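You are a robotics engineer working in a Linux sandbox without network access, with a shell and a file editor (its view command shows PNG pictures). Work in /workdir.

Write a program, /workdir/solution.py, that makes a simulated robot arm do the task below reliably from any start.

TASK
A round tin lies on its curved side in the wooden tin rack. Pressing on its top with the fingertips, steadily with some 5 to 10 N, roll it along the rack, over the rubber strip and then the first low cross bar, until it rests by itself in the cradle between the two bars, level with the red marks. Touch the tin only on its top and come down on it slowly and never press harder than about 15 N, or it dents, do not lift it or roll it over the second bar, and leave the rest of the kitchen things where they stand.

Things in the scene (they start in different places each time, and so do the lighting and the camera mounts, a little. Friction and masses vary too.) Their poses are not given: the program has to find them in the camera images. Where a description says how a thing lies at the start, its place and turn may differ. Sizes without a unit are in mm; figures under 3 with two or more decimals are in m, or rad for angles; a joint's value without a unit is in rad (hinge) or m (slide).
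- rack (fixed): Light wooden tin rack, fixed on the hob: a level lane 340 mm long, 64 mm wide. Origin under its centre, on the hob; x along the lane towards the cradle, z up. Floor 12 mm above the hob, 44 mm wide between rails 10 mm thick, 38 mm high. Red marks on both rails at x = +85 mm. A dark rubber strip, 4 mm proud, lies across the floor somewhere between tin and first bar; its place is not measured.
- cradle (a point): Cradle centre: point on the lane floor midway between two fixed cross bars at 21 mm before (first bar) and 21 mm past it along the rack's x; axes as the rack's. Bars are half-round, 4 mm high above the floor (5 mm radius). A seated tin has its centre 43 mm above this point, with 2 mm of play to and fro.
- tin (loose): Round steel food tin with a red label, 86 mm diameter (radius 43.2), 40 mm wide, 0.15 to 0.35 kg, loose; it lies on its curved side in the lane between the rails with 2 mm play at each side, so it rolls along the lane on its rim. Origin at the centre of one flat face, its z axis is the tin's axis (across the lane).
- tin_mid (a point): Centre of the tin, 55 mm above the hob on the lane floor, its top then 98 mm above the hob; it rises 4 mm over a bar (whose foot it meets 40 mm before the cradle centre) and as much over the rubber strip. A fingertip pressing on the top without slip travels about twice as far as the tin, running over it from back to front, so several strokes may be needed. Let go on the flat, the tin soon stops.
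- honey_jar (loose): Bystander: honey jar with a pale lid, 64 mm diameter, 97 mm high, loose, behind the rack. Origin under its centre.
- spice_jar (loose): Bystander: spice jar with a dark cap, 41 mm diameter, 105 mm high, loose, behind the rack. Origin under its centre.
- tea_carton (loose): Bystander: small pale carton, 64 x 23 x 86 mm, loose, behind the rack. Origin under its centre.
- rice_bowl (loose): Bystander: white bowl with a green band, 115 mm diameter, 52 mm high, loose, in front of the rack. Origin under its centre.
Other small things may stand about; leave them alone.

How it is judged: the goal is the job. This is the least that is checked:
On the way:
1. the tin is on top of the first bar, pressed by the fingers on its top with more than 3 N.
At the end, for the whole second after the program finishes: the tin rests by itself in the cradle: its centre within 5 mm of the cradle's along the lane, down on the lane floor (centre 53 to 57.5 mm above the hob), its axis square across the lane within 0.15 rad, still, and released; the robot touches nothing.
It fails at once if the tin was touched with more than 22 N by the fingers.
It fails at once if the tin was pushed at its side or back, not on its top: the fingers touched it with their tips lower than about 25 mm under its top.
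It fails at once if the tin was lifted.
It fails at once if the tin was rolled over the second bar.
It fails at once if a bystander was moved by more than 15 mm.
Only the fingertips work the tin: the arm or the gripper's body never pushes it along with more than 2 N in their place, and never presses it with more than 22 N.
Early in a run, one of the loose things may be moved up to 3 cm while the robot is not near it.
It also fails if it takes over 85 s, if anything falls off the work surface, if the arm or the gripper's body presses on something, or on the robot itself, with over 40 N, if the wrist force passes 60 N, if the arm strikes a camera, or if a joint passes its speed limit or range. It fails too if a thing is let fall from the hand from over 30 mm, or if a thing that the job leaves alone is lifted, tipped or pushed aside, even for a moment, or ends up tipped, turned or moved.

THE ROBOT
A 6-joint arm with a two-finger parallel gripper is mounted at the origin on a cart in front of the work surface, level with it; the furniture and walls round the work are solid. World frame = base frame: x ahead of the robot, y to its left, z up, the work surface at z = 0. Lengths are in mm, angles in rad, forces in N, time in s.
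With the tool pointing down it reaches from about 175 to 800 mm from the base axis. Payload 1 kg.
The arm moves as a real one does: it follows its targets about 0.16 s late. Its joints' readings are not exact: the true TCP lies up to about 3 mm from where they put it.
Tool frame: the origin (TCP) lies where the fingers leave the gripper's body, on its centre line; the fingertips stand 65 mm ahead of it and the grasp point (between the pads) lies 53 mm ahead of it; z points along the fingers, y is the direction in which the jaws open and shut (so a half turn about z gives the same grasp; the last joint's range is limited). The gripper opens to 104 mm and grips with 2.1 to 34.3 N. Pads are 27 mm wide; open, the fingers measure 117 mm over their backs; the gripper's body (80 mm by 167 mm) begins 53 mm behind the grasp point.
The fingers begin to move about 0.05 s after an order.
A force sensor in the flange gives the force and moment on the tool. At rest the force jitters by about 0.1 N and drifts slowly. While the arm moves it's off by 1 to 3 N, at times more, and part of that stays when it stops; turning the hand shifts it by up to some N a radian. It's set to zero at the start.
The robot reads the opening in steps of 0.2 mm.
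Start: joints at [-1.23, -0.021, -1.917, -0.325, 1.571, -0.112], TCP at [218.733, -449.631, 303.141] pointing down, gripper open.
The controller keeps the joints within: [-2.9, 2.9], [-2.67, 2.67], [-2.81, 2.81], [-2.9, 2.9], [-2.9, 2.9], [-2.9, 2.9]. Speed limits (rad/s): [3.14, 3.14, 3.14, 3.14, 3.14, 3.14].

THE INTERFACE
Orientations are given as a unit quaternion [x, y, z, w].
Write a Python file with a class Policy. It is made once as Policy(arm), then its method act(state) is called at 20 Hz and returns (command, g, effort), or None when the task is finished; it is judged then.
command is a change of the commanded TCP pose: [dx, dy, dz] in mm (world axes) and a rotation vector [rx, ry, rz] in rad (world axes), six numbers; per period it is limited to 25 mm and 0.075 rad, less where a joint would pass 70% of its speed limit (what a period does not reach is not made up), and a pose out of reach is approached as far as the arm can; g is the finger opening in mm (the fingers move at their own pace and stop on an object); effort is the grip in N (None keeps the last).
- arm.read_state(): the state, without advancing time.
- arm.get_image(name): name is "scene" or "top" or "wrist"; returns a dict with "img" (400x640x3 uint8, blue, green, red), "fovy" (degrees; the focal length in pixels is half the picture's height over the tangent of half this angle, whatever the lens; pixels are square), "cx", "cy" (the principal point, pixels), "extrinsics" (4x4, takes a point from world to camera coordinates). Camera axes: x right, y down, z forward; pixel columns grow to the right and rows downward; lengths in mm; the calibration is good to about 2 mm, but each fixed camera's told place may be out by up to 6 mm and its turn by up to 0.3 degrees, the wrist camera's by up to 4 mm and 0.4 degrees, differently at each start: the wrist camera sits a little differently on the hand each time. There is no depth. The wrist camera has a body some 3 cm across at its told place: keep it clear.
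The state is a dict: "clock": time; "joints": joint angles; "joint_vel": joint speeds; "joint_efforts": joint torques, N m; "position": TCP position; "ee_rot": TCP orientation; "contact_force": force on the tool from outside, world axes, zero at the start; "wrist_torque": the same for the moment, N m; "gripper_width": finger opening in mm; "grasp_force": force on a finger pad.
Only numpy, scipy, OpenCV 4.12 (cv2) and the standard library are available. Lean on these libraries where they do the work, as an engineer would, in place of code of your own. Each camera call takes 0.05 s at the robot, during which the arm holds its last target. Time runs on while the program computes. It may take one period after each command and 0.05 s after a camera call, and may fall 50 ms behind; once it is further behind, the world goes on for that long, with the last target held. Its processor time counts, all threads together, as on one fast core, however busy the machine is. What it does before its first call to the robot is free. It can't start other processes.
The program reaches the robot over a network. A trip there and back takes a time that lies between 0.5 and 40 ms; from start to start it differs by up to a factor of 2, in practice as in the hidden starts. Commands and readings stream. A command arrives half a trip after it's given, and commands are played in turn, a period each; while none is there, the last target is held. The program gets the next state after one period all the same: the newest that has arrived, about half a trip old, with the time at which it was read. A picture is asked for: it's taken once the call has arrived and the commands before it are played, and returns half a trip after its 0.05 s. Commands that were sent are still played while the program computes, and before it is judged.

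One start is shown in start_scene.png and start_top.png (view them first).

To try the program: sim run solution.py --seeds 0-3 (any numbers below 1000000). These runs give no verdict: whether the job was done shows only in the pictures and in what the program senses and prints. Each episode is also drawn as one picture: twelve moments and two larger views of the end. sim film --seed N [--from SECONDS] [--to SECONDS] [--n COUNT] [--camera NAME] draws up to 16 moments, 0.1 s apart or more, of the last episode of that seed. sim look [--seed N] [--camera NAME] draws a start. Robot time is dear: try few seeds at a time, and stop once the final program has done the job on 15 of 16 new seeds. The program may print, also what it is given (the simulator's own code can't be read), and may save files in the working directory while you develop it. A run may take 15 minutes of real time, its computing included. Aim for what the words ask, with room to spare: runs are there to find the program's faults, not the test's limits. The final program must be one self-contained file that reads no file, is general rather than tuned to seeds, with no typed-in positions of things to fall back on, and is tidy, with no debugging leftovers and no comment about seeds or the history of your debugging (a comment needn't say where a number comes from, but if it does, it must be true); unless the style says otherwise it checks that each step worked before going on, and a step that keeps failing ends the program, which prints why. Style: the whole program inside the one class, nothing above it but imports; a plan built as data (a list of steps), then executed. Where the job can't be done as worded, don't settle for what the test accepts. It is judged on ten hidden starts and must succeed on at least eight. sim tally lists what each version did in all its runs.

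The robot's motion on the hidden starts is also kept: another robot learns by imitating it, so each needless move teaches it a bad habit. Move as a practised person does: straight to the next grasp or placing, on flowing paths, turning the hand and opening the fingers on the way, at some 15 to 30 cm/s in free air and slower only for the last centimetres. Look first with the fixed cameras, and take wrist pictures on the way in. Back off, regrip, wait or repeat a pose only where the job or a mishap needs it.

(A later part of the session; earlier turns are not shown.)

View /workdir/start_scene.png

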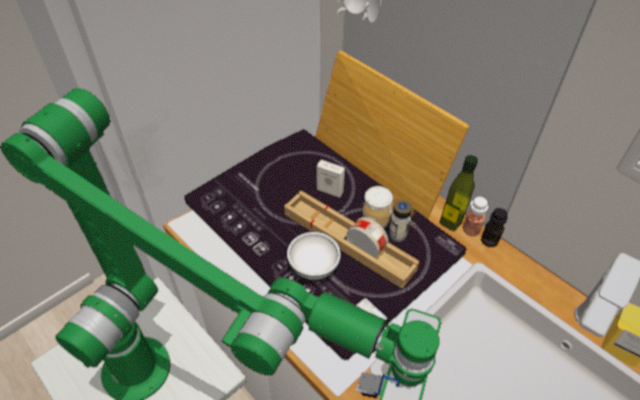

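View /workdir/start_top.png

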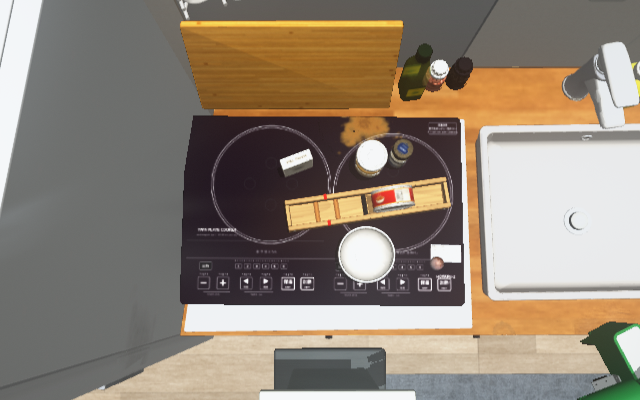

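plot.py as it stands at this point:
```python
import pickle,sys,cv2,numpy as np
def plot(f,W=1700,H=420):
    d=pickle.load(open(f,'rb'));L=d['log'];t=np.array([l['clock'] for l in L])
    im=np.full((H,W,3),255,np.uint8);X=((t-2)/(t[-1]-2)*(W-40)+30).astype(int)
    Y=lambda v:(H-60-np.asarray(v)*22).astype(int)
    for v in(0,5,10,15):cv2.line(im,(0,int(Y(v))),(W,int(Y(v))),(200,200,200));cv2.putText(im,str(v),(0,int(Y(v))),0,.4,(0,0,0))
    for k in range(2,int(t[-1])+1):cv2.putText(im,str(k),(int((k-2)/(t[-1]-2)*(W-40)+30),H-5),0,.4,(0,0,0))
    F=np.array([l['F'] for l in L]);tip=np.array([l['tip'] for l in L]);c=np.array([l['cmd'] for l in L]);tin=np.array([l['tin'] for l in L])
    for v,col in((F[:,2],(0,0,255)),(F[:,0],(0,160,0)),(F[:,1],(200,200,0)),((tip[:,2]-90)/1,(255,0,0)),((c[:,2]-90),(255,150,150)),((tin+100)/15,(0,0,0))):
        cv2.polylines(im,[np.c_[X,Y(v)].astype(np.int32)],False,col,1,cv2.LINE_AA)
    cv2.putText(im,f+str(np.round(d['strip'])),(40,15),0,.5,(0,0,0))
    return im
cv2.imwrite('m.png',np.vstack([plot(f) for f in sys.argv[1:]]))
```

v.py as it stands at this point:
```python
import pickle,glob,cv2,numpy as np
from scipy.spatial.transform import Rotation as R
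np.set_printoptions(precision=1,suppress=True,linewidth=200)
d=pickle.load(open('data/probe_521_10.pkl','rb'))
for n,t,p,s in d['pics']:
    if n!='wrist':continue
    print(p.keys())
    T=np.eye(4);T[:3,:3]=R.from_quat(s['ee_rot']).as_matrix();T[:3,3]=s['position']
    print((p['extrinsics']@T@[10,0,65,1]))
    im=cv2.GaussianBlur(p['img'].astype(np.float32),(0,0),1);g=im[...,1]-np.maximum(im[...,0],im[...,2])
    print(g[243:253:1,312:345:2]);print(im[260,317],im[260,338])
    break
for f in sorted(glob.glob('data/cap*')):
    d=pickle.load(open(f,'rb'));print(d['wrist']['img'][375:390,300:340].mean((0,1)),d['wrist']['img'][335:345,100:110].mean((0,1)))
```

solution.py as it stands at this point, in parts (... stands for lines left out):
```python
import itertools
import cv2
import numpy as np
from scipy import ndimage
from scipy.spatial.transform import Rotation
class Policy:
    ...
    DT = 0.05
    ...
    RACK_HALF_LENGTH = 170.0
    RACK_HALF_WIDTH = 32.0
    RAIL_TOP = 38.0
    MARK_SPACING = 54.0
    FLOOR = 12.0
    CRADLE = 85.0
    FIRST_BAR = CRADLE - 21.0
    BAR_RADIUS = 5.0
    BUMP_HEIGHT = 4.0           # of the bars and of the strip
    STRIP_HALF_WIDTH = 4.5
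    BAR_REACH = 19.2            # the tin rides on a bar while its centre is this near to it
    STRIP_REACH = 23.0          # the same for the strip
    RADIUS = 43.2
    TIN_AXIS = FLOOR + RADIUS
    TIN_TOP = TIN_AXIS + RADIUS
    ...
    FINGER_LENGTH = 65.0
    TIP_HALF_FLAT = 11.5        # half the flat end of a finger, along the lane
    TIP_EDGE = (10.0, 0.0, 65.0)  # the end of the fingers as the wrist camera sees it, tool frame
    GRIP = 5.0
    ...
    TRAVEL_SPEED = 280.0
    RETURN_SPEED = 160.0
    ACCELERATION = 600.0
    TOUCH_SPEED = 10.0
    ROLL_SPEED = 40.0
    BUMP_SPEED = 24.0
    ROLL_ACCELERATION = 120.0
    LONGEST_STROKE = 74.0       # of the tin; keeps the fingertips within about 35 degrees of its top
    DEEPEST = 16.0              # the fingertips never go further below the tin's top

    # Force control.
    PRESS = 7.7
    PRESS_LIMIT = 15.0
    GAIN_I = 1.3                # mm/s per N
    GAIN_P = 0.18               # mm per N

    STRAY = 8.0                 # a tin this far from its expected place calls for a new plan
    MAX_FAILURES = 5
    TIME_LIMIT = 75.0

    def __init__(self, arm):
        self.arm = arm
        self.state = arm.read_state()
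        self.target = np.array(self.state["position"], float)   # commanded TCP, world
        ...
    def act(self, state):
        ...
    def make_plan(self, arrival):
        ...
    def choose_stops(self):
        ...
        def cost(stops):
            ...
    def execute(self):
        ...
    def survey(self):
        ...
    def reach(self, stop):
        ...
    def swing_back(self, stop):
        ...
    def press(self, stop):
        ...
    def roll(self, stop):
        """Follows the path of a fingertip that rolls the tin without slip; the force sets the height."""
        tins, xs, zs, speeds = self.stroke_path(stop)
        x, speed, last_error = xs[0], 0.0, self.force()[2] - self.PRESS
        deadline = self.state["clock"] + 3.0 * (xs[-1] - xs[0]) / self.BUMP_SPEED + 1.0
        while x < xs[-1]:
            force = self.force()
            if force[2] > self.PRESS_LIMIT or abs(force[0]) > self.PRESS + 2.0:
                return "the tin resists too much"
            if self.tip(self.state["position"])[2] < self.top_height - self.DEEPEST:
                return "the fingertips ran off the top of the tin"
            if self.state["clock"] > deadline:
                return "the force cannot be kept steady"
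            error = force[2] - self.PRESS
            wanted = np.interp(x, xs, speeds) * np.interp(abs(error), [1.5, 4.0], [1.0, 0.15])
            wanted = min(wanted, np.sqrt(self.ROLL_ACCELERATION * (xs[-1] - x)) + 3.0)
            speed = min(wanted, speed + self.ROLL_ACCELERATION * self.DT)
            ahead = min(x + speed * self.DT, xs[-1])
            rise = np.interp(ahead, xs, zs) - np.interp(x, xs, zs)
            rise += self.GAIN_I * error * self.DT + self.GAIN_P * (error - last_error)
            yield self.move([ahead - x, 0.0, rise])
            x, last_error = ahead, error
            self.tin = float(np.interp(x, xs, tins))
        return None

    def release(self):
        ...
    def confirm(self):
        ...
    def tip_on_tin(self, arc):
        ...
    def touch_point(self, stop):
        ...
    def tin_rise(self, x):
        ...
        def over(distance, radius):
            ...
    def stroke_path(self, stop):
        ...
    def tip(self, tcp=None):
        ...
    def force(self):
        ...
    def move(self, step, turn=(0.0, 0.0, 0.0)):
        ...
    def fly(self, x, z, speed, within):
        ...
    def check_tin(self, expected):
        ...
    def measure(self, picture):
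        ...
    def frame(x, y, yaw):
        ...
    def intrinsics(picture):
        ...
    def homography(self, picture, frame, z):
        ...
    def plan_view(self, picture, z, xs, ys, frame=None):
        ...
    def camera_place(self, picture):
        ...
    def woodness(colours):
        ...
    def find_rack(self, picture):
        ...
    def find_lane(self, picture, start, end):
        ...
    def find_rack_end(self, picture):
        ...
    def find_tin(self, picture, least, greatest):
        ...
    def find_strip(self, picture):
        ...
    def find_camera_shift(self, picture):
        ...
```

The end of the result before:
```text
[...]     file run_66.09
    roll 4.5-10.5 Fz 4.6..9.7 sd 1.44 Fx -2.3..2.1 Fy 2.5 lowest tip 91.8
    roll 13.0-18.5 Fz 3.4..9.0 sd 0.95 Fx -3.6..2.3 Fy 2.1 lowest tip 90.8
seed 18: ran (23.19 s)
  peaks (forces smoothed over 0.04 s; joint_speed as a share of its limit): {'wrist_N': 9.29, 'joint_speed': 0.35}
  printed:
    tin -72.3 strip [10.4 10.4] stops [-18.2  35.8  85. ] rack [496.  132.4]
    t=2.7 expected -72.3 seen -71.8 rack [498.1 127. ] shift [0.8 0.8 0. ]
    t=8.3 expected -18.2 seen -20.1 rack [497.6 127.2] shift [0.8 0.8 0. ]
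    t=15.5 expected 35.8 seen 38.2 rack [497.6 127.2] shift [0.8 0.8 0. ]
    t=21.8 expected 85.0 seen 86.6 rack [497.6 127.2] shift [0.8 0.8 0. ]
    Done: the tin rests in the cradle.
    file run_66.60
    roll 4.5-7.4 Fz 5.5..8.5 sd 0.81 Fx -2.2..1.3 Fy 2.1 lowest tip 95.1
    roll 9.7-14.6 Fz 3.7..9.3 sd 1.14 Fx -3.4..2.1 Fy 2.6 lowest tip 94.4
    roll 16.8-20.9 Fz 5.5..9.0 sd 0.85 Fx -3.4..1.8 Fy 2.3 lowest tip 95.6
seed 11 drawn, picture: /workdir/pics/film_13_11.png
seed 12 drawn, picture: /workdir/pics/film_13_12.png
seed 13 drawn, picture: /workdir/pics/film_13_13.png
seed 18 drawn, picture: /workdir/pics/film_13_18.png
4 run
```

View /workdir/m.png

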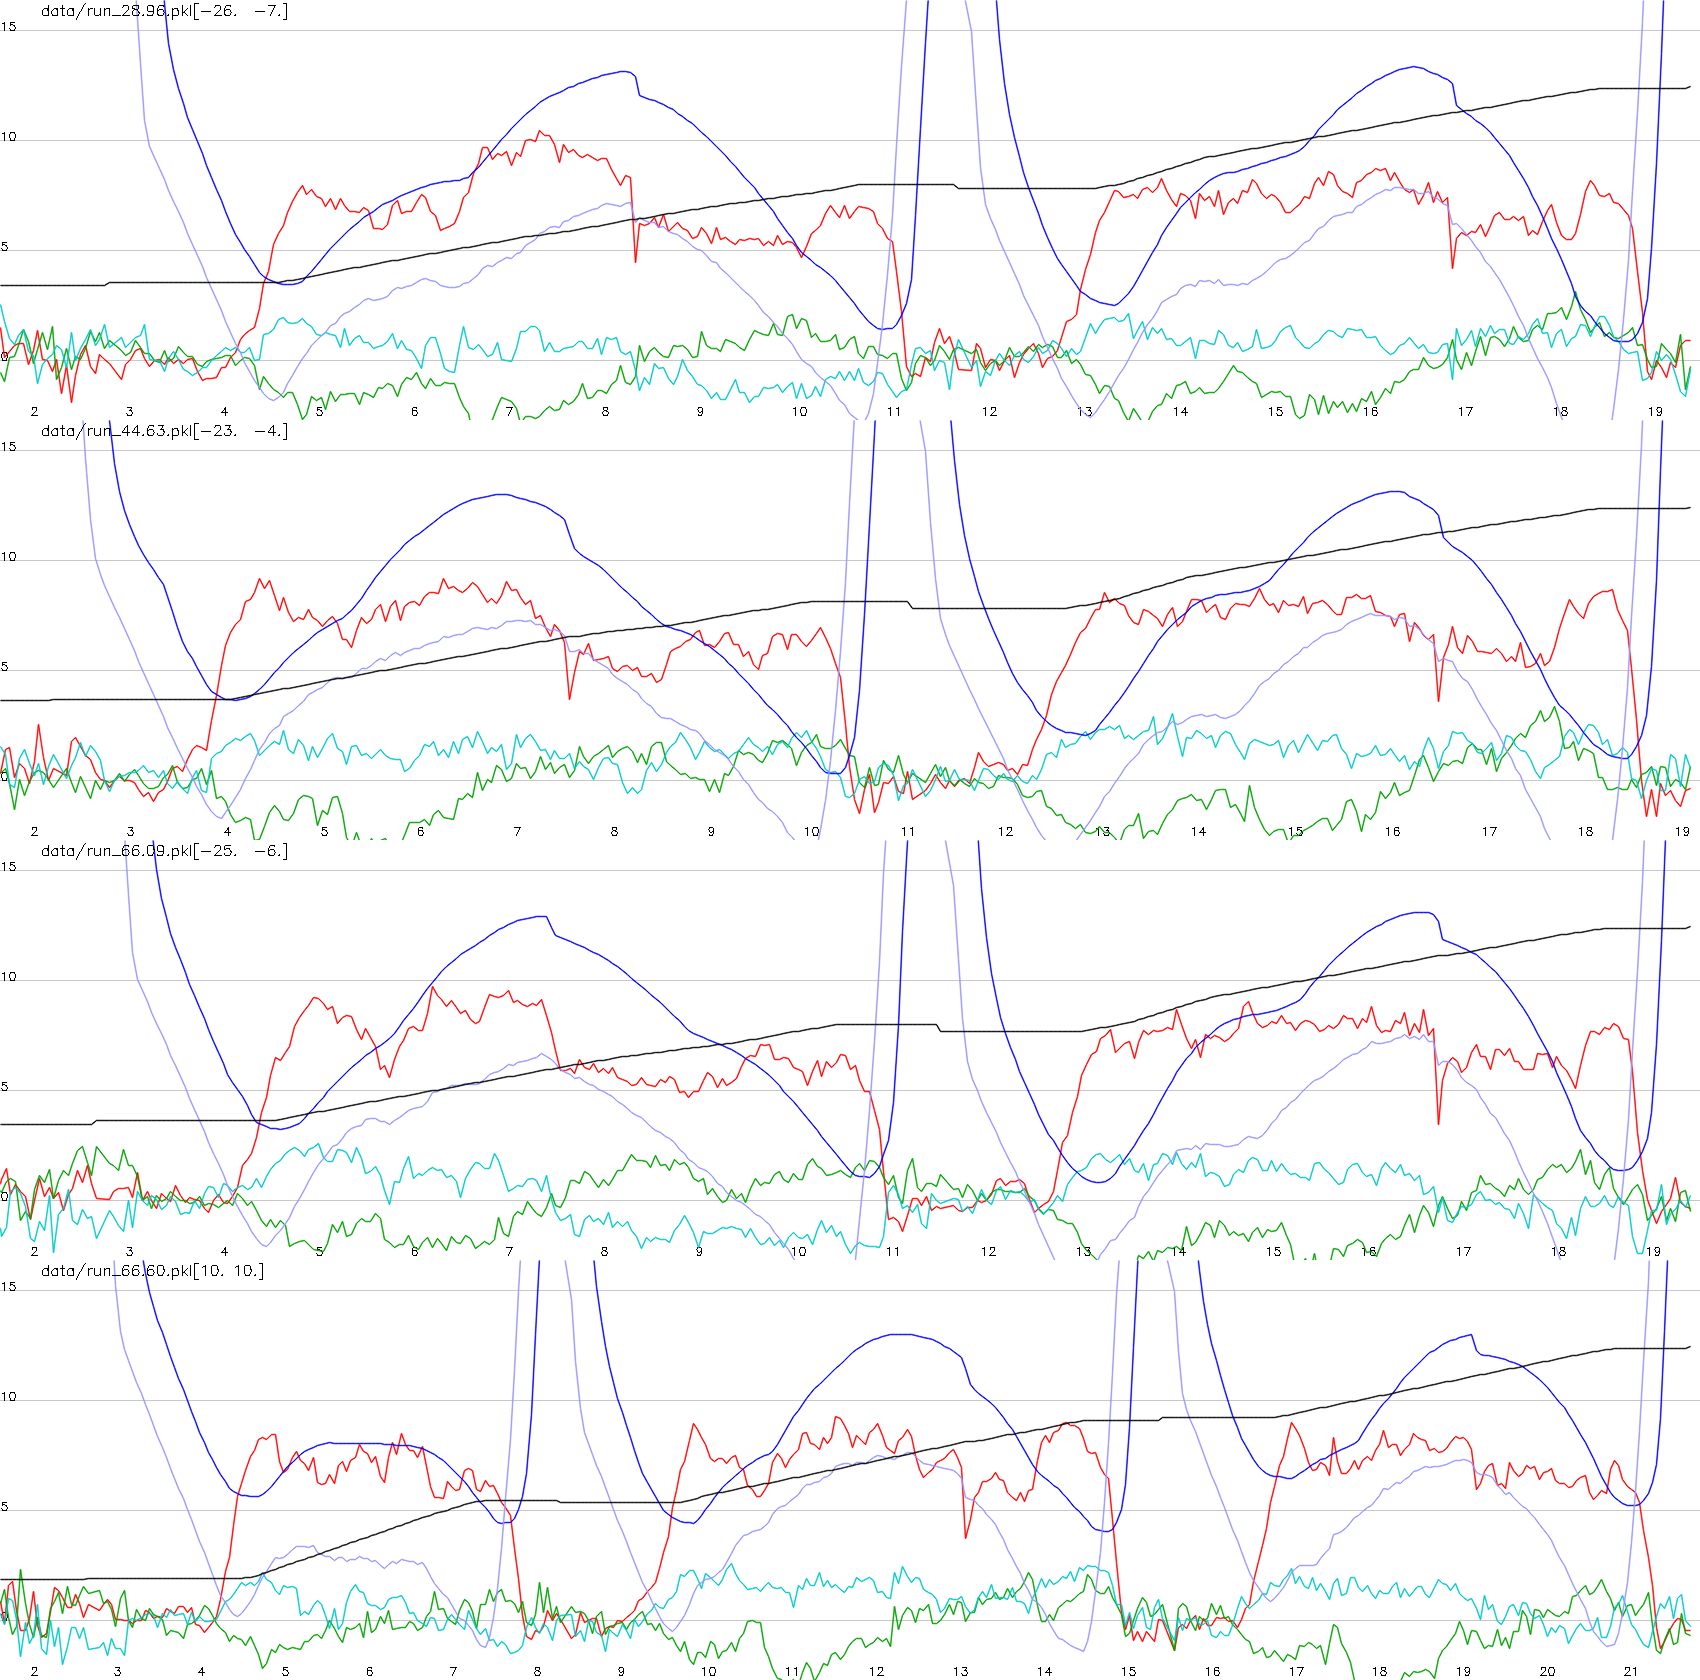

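```bash
cd /workdir; python3 - <<'E'
s=open('solution.py').read()
def rep(a,b):
    global s
    assert s.count(a)==1,a
    s=s.replace(a,b)
rep("            yield self.move([ahead - x, 0.0, rise])\n","""            y = self.tip()[1]
            give = np.clip(y + self.GAIN_SIDE * force[1] * self.DT, -self.SIDE_PLAY, self.SIDE_PLAY) - y
            yield self.move([ahead - x, give, rise])
""")
rep("# mm per N\n","""# mm per N
    GAIN_SIDE = 1.0             # mm/s per N; the hand gives way rather than lean the tin on a rail
    SIDE_PLAY = 3.0
""")
open('solution.py','w').write(s)
E
cat solution.py dbg_tail.py > dbg2.py; cat >> dbg2.py <<'E'
    def survey(s):
        r=super().survey(); s.tin+=(28 if s.tin<-75 else -28); return r
E
rm data/run*; sim run dbg2.py --seeds 4,9; python3 plot.py data/run*
for s in $(seq 100 139); do sim look --seed $s --camera top; done | sed 's/picture: //' > looks.txt
cat > v.py <<'E'
import pickle,glob,cv2,numpy as np,time
from solution import Policy
d=pickle.load(open(sorted(glob.glob('data/cap*'))[0],'rb'))
class A:
    def read_state(s):return d['state']
    def get_image(s,n):return dict(d[n],img=s.img) if n=='top' else d[n]
out=[];a=A()
for f in open('looks.txt').read().split():
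    a.img=cv2.imread(f);P=Policy(a);t=time.time();r=P.survey()
    if r:print(f,r);continue
    st=P.choose_stops();print(P.rack[:2,3].round(),round(P.tin),np.round(P.strip),np.diff([P.tin]+st).round(),round(time.time()-t,3))
    v=P.plan_view(a.get_image('top'),40,np.arange(-190,190,1.),np.arange(45,-45,-1.)).astype(np.uint8)
    for e,c in((P.tin-43,(255,0,0)),(P.tin+43,(255,0,0)),(P.strip[0],(0,255,0)),(P.strip[1],(0,255,0))):cv2.line(v,(int(e+190),0),(int(e+190),30),c)
    out.append(v)
out+=[v*0]*(-len(out)%4)
cv2.imwrite('m2.png',np.vstack([np.hstack(out[k:k+4]) for k in range(0,len(out),4)]))
E
python3 v.py
```

View /workdir/m.png

View /workdir/m2.png

```text
seed 4: ran (21.08 s)
  peaks (forces smoothed over 0.04 s; joint_speed as a share of its limit): {'wrist_N': 9.37, 'joint_speed': 0.34}
  printed:
    tin -78.3 strip [-1.6 -1.6] stops [-28.2  27.8  85. ] rack [563.4  46.7]
    t=2.5 expected -78.3 seen -50.4 rack [574.2  46. ] shift [ 0.4 -4.   0. ]
    t=2.9 expected -50.4 seen -50.0 rack [574.2  46. ] shift [ 0.4 -4.   0. ]
    reach: the tin lies +28 mm from where it should
    tin -50.0 strip [-1.6 -1.6] stops [23.8 85. ] rack [574.2  46. ]
    t=3.2 expected -50.0 seen -50.8 rack [574.2  46. ] shift [ 0.4 -4.   0. ]
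    t=12.2 expected 23.8 seen 21.9 rack [574.2  46. ] shift [ 0.4 -4.   0. ]
    t=19.7 expected 85.0 seen 85.5 rack [574.2  46. ] shift [ 0.4 -4.   0. ]
    Done: the tin rests in the cradle.
    file run_56.26
    roll 4.8-11.1 Fz 4.1..9.0 sd 1.15 Fx -2.5..3.4 Fy 2.3 lowest tip 88.3
    roll 13.6-18.8 Fz 4.7..8.6 sd 0.93 Fx -3.0..2.4 Fy 2.6 lowest tip 91.6
seed 9: ran (25.48 s)
  peaks (forces smoothed over 0.04 s; joint_speed as a share of its limit): {'wrist_N': 10.04, 'joint_speed': 0.24}
  printed:
    tin -68.8 strip [1.9 1.9] stops [-24.2  29.8  85. ] rack [534.9  12. ]
    t=2.5 expected -68.8 seen None rack [534.9  12. ] shift None
    t=2.9 expected -68.8 seen -96.0 rack [530.   6.] shift [ 2.3 -0.1  0. ]
    t=3.2 expected -96.0 seen -95.0 rack [530.   6.] shift [ 2.3 -0.1  0. ]
    reach: the tin lies -26 mm from where it should
    tin -95.0 strip [1.9 1.9] stops [-34.2  27.8  85. ] rack [530.   6.]
    t=3.7 expected -95.0 seen -94.4 rack [529.5   5.9] shift [ 2.3 -0.1  0. ]
    t=9.6 expected -34.2 seen -34.9 rack [531.    6.2] shift [ 2.3 -0.1  0. ]
    t=17.3 expected 27.8 seen 30.1 rack [531.    6.2] shift [ 2.3 -0.1  0. ]
    t=24.1 expected 85.0 seen 87.6 rack [532.    6.4] shift [ 2.3 -0.1  0. ]
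    Done: the tin rests in the cradle.
    file run_58.82
    roll 5.4-8.7 Fz 5.9..8.4 sd 0.65 Fx -2.7..2.1 Fy 1.9 lowest tip 93.6
    roll 11.1-16.4 Fz 2.6..10.1 sd 1.31 Fx -3.7..2.5 Fy 2.3 lowest tip 91.6
    roll 18.6-23.2 Fz 5.0..9.2 sd 1.06 Fx -3.1..3.1 Fy 2.2 lowest tip 94.3
seed 4 drawn, picture: /workdir/pics/film_15_4.png
seed 9 drawn, picture: /workdir/pics/film_15_9.png
2 run
[487. 156.] -63 [9. 9.] [47. 52. 49.] 0.013
[556.  99.] -45 [-22.  -3.] [69. 61.] 0.008
[514. 120.] -45 [-1. -1.] [71. 59.] 0.007
[520. -48.] -60 [7. 7.] [41. 52. 51.] 0.01
[515.  74.] -67 [-12. -12.] [29. 62. 61.] 0.01
[509. 101.] -66 [-10. -10.] [30. 60. 61.] 0.01
[525.  96.] -85 [9. 9.] [61. 60. 49.] 0.008
[529. -59.] -91 [-6. -6.] [59. 58. 59.] 0.009
[533. -83.] -78 [-16. -16.] [36. 64. 63.] 0.007
[483.  -4.] -73 [-3. -3.] [43. 58. 57.] 0.008
[498. -47.] -96 [-14. -14.] [55. 62. 63.] 0.009
[484. -43.] -91 [2. 2.] [58. 60. 57.] 0.008
[521.  52.] -83 [-21. -21.] [37. 66. 65.] 0.008
[528. -56.] -95 [-6. -6.] [60. 60. 59.] 0.009
[518.  17.] -51 [-2. -2.] [23. 56. 57.] 0.006
[508. -38.] -89 [-23. -23.] [40. 66. 67.] 0.007
[536.  73.] -86 [-7. -7.] [52. 60. 59.] 0.007
[567.  70.] -88 [-5. -5.] [58. 58. 57.] 0.009
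[509. 128.] -75 [-4. -4.] [45. 58. 57.] 0.007
[485.  11.] -69 [3. 3.] [47. 54. 53.] 0.007
[522. -53.] -46 [-3. -3.] [70. 61.] 0.008
[557. -34.] -85 [-1. -1.] [57. 56. 57.] 0.007
[530. -39.] -52 [4. 4.] [30. 54. 53.] 0.007
[547. -44.] -56 [-33. -14.] [70. 71.] 0.007
[526. -36.] -76 [-1. -1.] [49. 56. 55.] 0.006
[567.  89.] -82 [-21. -21.] [36. 66. 65.] 0.008
[529.  29.] -74 [-20. -20.] [28. 66. 65.] 0.01
[497. -30.] -87 [-13. -13.] [48. 62. 61.] 0.007
[528.  30.] -74 [-21. -21.] [26. 66. 67.] 0.009
[521. -70.] -52 [4. 4.] [29. 54. 53.] 0.007
[515.  21.] -61 [4. 4.] [39. 54. 53.] 0.008
[547.  27.] -63 [-20. -20.] [69. 36. 43.] 0.007
[564.  63.] -46 [7. 7.] [26. 52. 53.] 0.007
[500.  76.] -68 [-2. -2.] [40. 56. 57.] 0.008
/workdir/pics/look_54.png the top camera does not show the rack with the tin in it
[535. -85.] -50 [-27.  -8.] [68. 67.] 0.006
[509. -51.] -89 [-66. -47.] [69. 52. 53.] 0.007
[508. -81.] -99 [-8. -8.] [61. 62. 61.] 0.008
[469. -16.] -96 [7. 7.] [63. 64. 53.] 0.008
[537. -24.] -52 [9. 9.] [36. 52. 49.] 0.008
```

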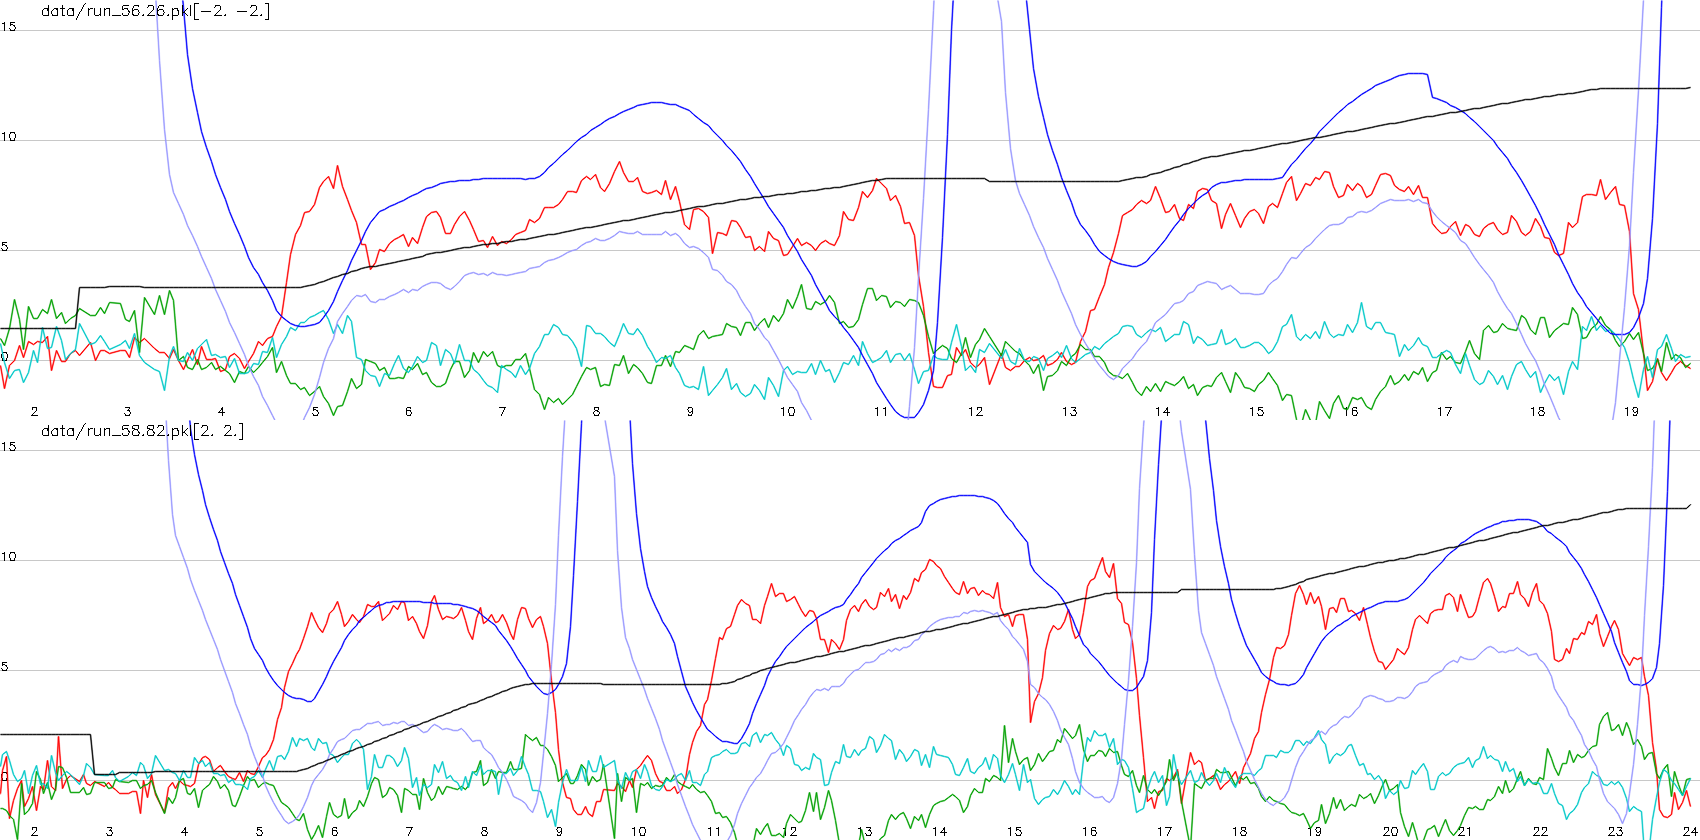

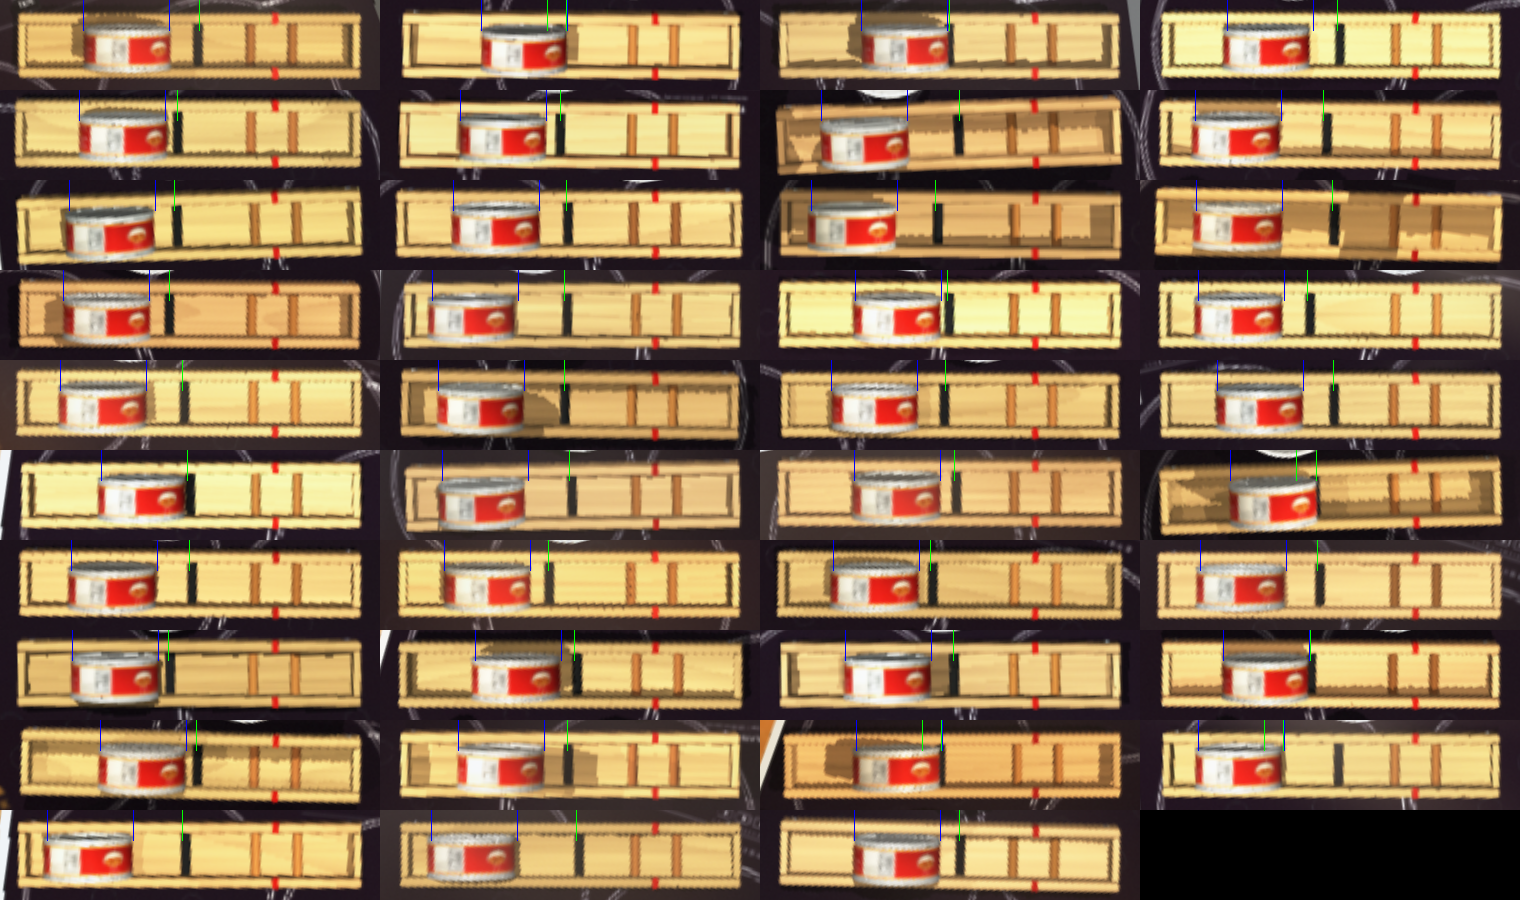

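```bash
cd /workdir; cat > v2.py <<'E'
import pickle,glob,cv2,numpy as np,time
from solution import Policy
d=pickle.load(open('data/run_58.82.pkl','rb'));p=d['pics'][2][1]
L=open('looks.txt').read().split()
ims=[cv2.imread(f)[90:290,190:510] for f in('pics/look_54.png',L[6],L[8],L[23],L[36])]+[p['img'][100:300,160:480]]
P=Policy.__new__(Policy)
ims=[cv2.resize(i,None,fx=2,fy=2,interpolation=cv2.INTER_CUBIC) for i in ims]
w=[cv2.cvtColor((P.woodness(i.astype(np.float32))*255).astype(np.uint8),cv2.COLOR_GRAY2BGR) for i in ims]
cv2.imwrite('m.png',np.vstack([np.hstack(ims[:3]),np.hstack(w[:3]),np.hstack(ims[3:]),np.hstack(w[3:])]))
print(p['img'][238:256:2,312:345:3,1].astype(int)-p['img'][238:256:2,312:345:3][...,[0,2]].max(2))
E
python3 v2.py
```

View /workdir/m.png

```text
[[-88 -85 -78 -78 -81 -78 -76 -73 -71 -66 -68]
 [-87 -64 -25 -42 -78 -78 -76 -73 -50 -18 -34]
 [-88 -31   4   3 -55 -60 -57 -55 -16  11   4]
 [-87 -21   6   8 -11 -12 -14 -10   3  10   9]
 [-83  -9   7   9  -8 -10  -9  -9   2  11   9]
 [-81  -3   6   7  -9 -11 -11  -9   0  10  11]
 [-76  -1   6   7  -7  -9 -10 -10  -5  13  10]
 [-68   3   6   7  -6  -9 -11  -9  -4   8  13]
 [-59   5   8  10  -6  -8  -8  -8  -6   9  10]]
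```

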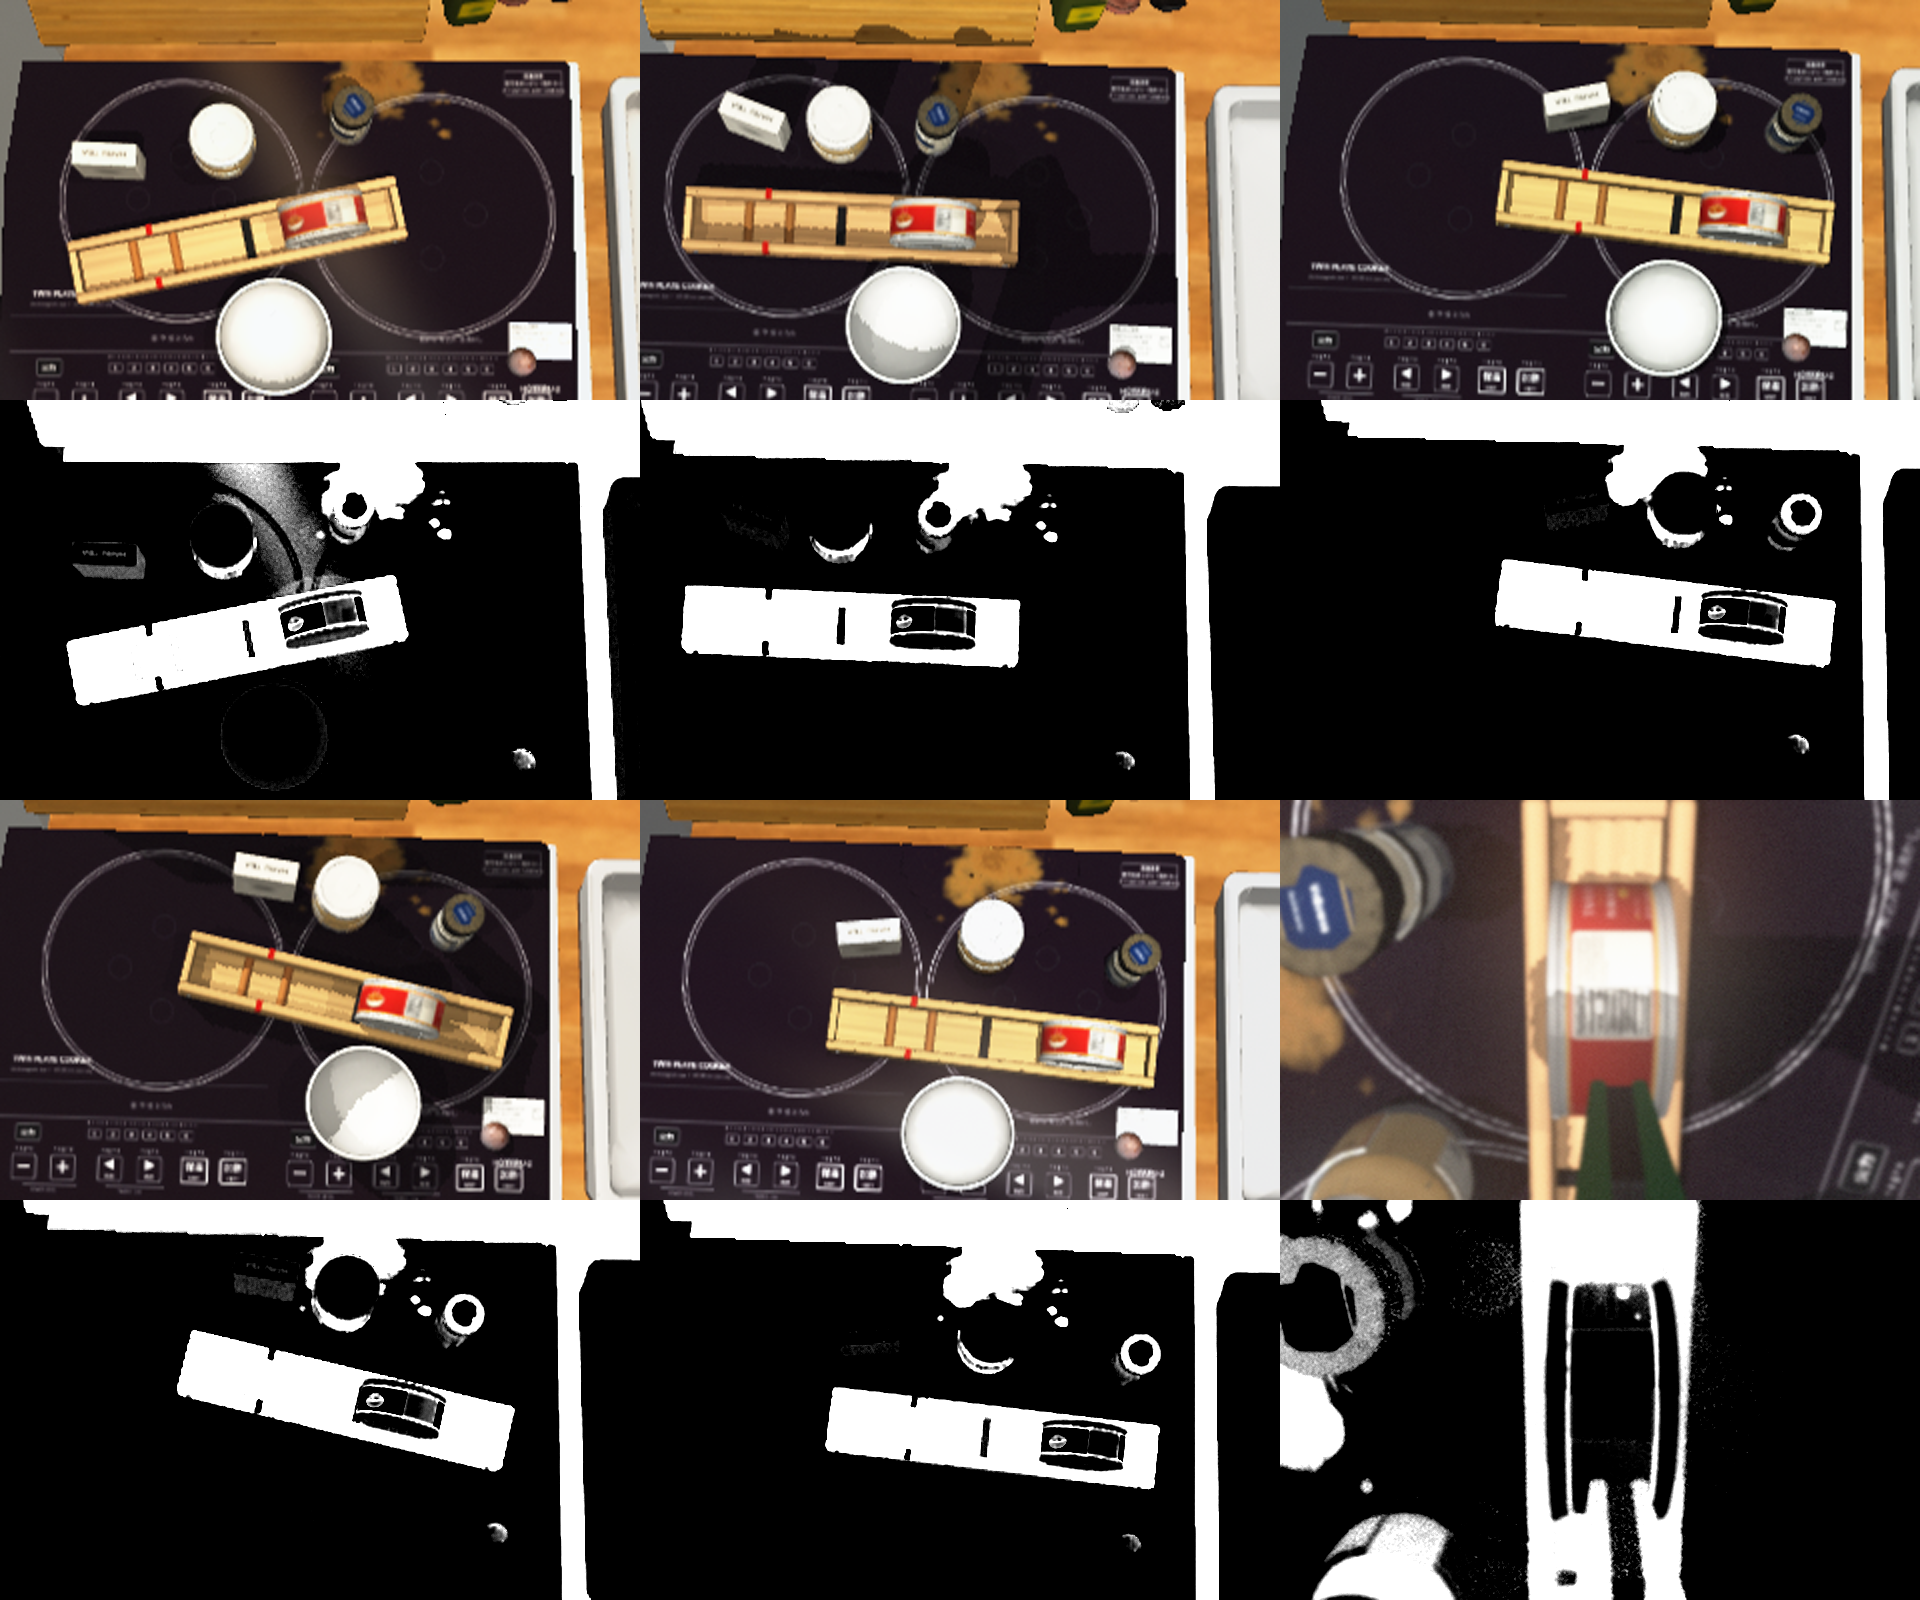

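```bash
cd /workdir; cat > v2.py <<'E'
import pickle,glob,cv2,numpy as np,time
from solution import Policy
np.set_printoptions(precision=2,suppress=True,linewidth=200)
d=pickle.load(open(sorted(glob.glob('data/cap*'))[0],'rb'))
class A:
    def read_state(s):return d['state']
    def get_image(s,n):return dict(d[n],img=s.img) if n=='top' else d[n]
a=A();yl=lambda v:(v[...,1]-v[...,0])/(v[...,1]+v[...,0]+20)
S=[]
for f in open('looks.txt').read().split():
    a.img=cv2.imread(f);P=Policy(a);r=P.survey();p=a.get_image('top')
    if r: print(f,P.rack[:2,3],P.tin,P.find_lane(p,-160,-60),P.find_lane(p,60,160));continue
    w=P.plan_view(p,12,np.arange(120,150.),np.arange(-10,10.));t=P.plan_view(p,90,P.tin+np.arange(-30,-15.),np.arange(-8,8.))
    S.append([np.median(yl(w)),np.median(yl(t))])
print(np.percentile(S,[0,10,50,90,100],axis=0))
for f in glob.glob('data/run*'):
    d=pickle.load(open(f,'rb'))
    for n,p,st,rack,tin in d['pics'][2:]:
        P.rack=rack
        hob=P.plan_view(p,0,tin+np.arange(-90,-30.),[-50,-46,46,50]).max(2)
        t=P.plan_view(p,55,tin+np.arange(-30,-10.),np.arange(-14,14.))
        w=P.plan_view(p,12,tin+np.arange(-80,-60.),np.arange(-10,10.))
        s=P.plan_view(p,16,d['strip'][0]+np.arange(-1,2.),np.arange(-10,10.))
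        print(f,round(tin),'hob',np.median(hob),'tin',np.percentile(t.max(2),[10,50]),np.percentile(yl(t),[50,90]),'wood',np.median(w.max(2)),np.median(yl(w)).round(2),'strip',np.median(s.max(2)) if tin>60 else '')
E
python3 v2.py
```

```text
/workdir/pics/look_54.png [510.11  70.19] None None -1.0
[[0.16 0.01]
 [0.18 0.02]
 [0.22 0.03]
 [0.24 0.05]
 [0.26 0.09]]
data/run_56.26.pkl -78 hob 44.0 tin [102. 142.] [0.13 0.14] wood 218.0 0.14 strip 
data/run_56.26.pkl -50 hob 44.0 tin [ 47.  156.5] [0.04 0.17] wood 179.5 0.14 strip 
data/run_56.26.pkl -50 hob 45.0 tin [47. 70.] [0.04 0.17] wood 201.0 0.14 strip 
data/run_56.26.pkl 24 hob 46.0 tin [111. 133.] [0.04 0.16] wood 235.0 0.15 strip 
data/run_56.26.pkl 85 hob 48.0 tin [204.9 224. ] [0.04 0.13] wood 234.0 0.15 strip 56.0
data/run_58.82.pkl -69 hob 70.0 tin [152. 173.] [0.03 0.06] wood 193.0 0.12 strip 
data/run_58.82.pkl -69 hob 72.0 tin [157. 179.] [0.03 0.07] wood 197.0 0.12 strip 
data/run_58.82.pkl -96 hob 67.0 tin [220. 250.] [0.02 0.07] wood 239.0 0.14 strip 
data/run_58.82.pkl -95 hob 74.0 tin [218. 234.] [0.04 0.07] wood 250.0 0.11 strip 
data/run_58.82.pkl -34 hob 60.0 tin [138. 177.] [0.06 0.19] wood 239.0 0.15 strip 
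data/run_58.82.pkl 28 hob 60.0 tin [141.  175.5] [0.06 0.15] wood 233.0 0.15 strip 
data/run_58.82.pkl 85 hob 58.0 tin [171. 192.] [0.06 0.08] wood 228.0 0.15 strip 76.0
```

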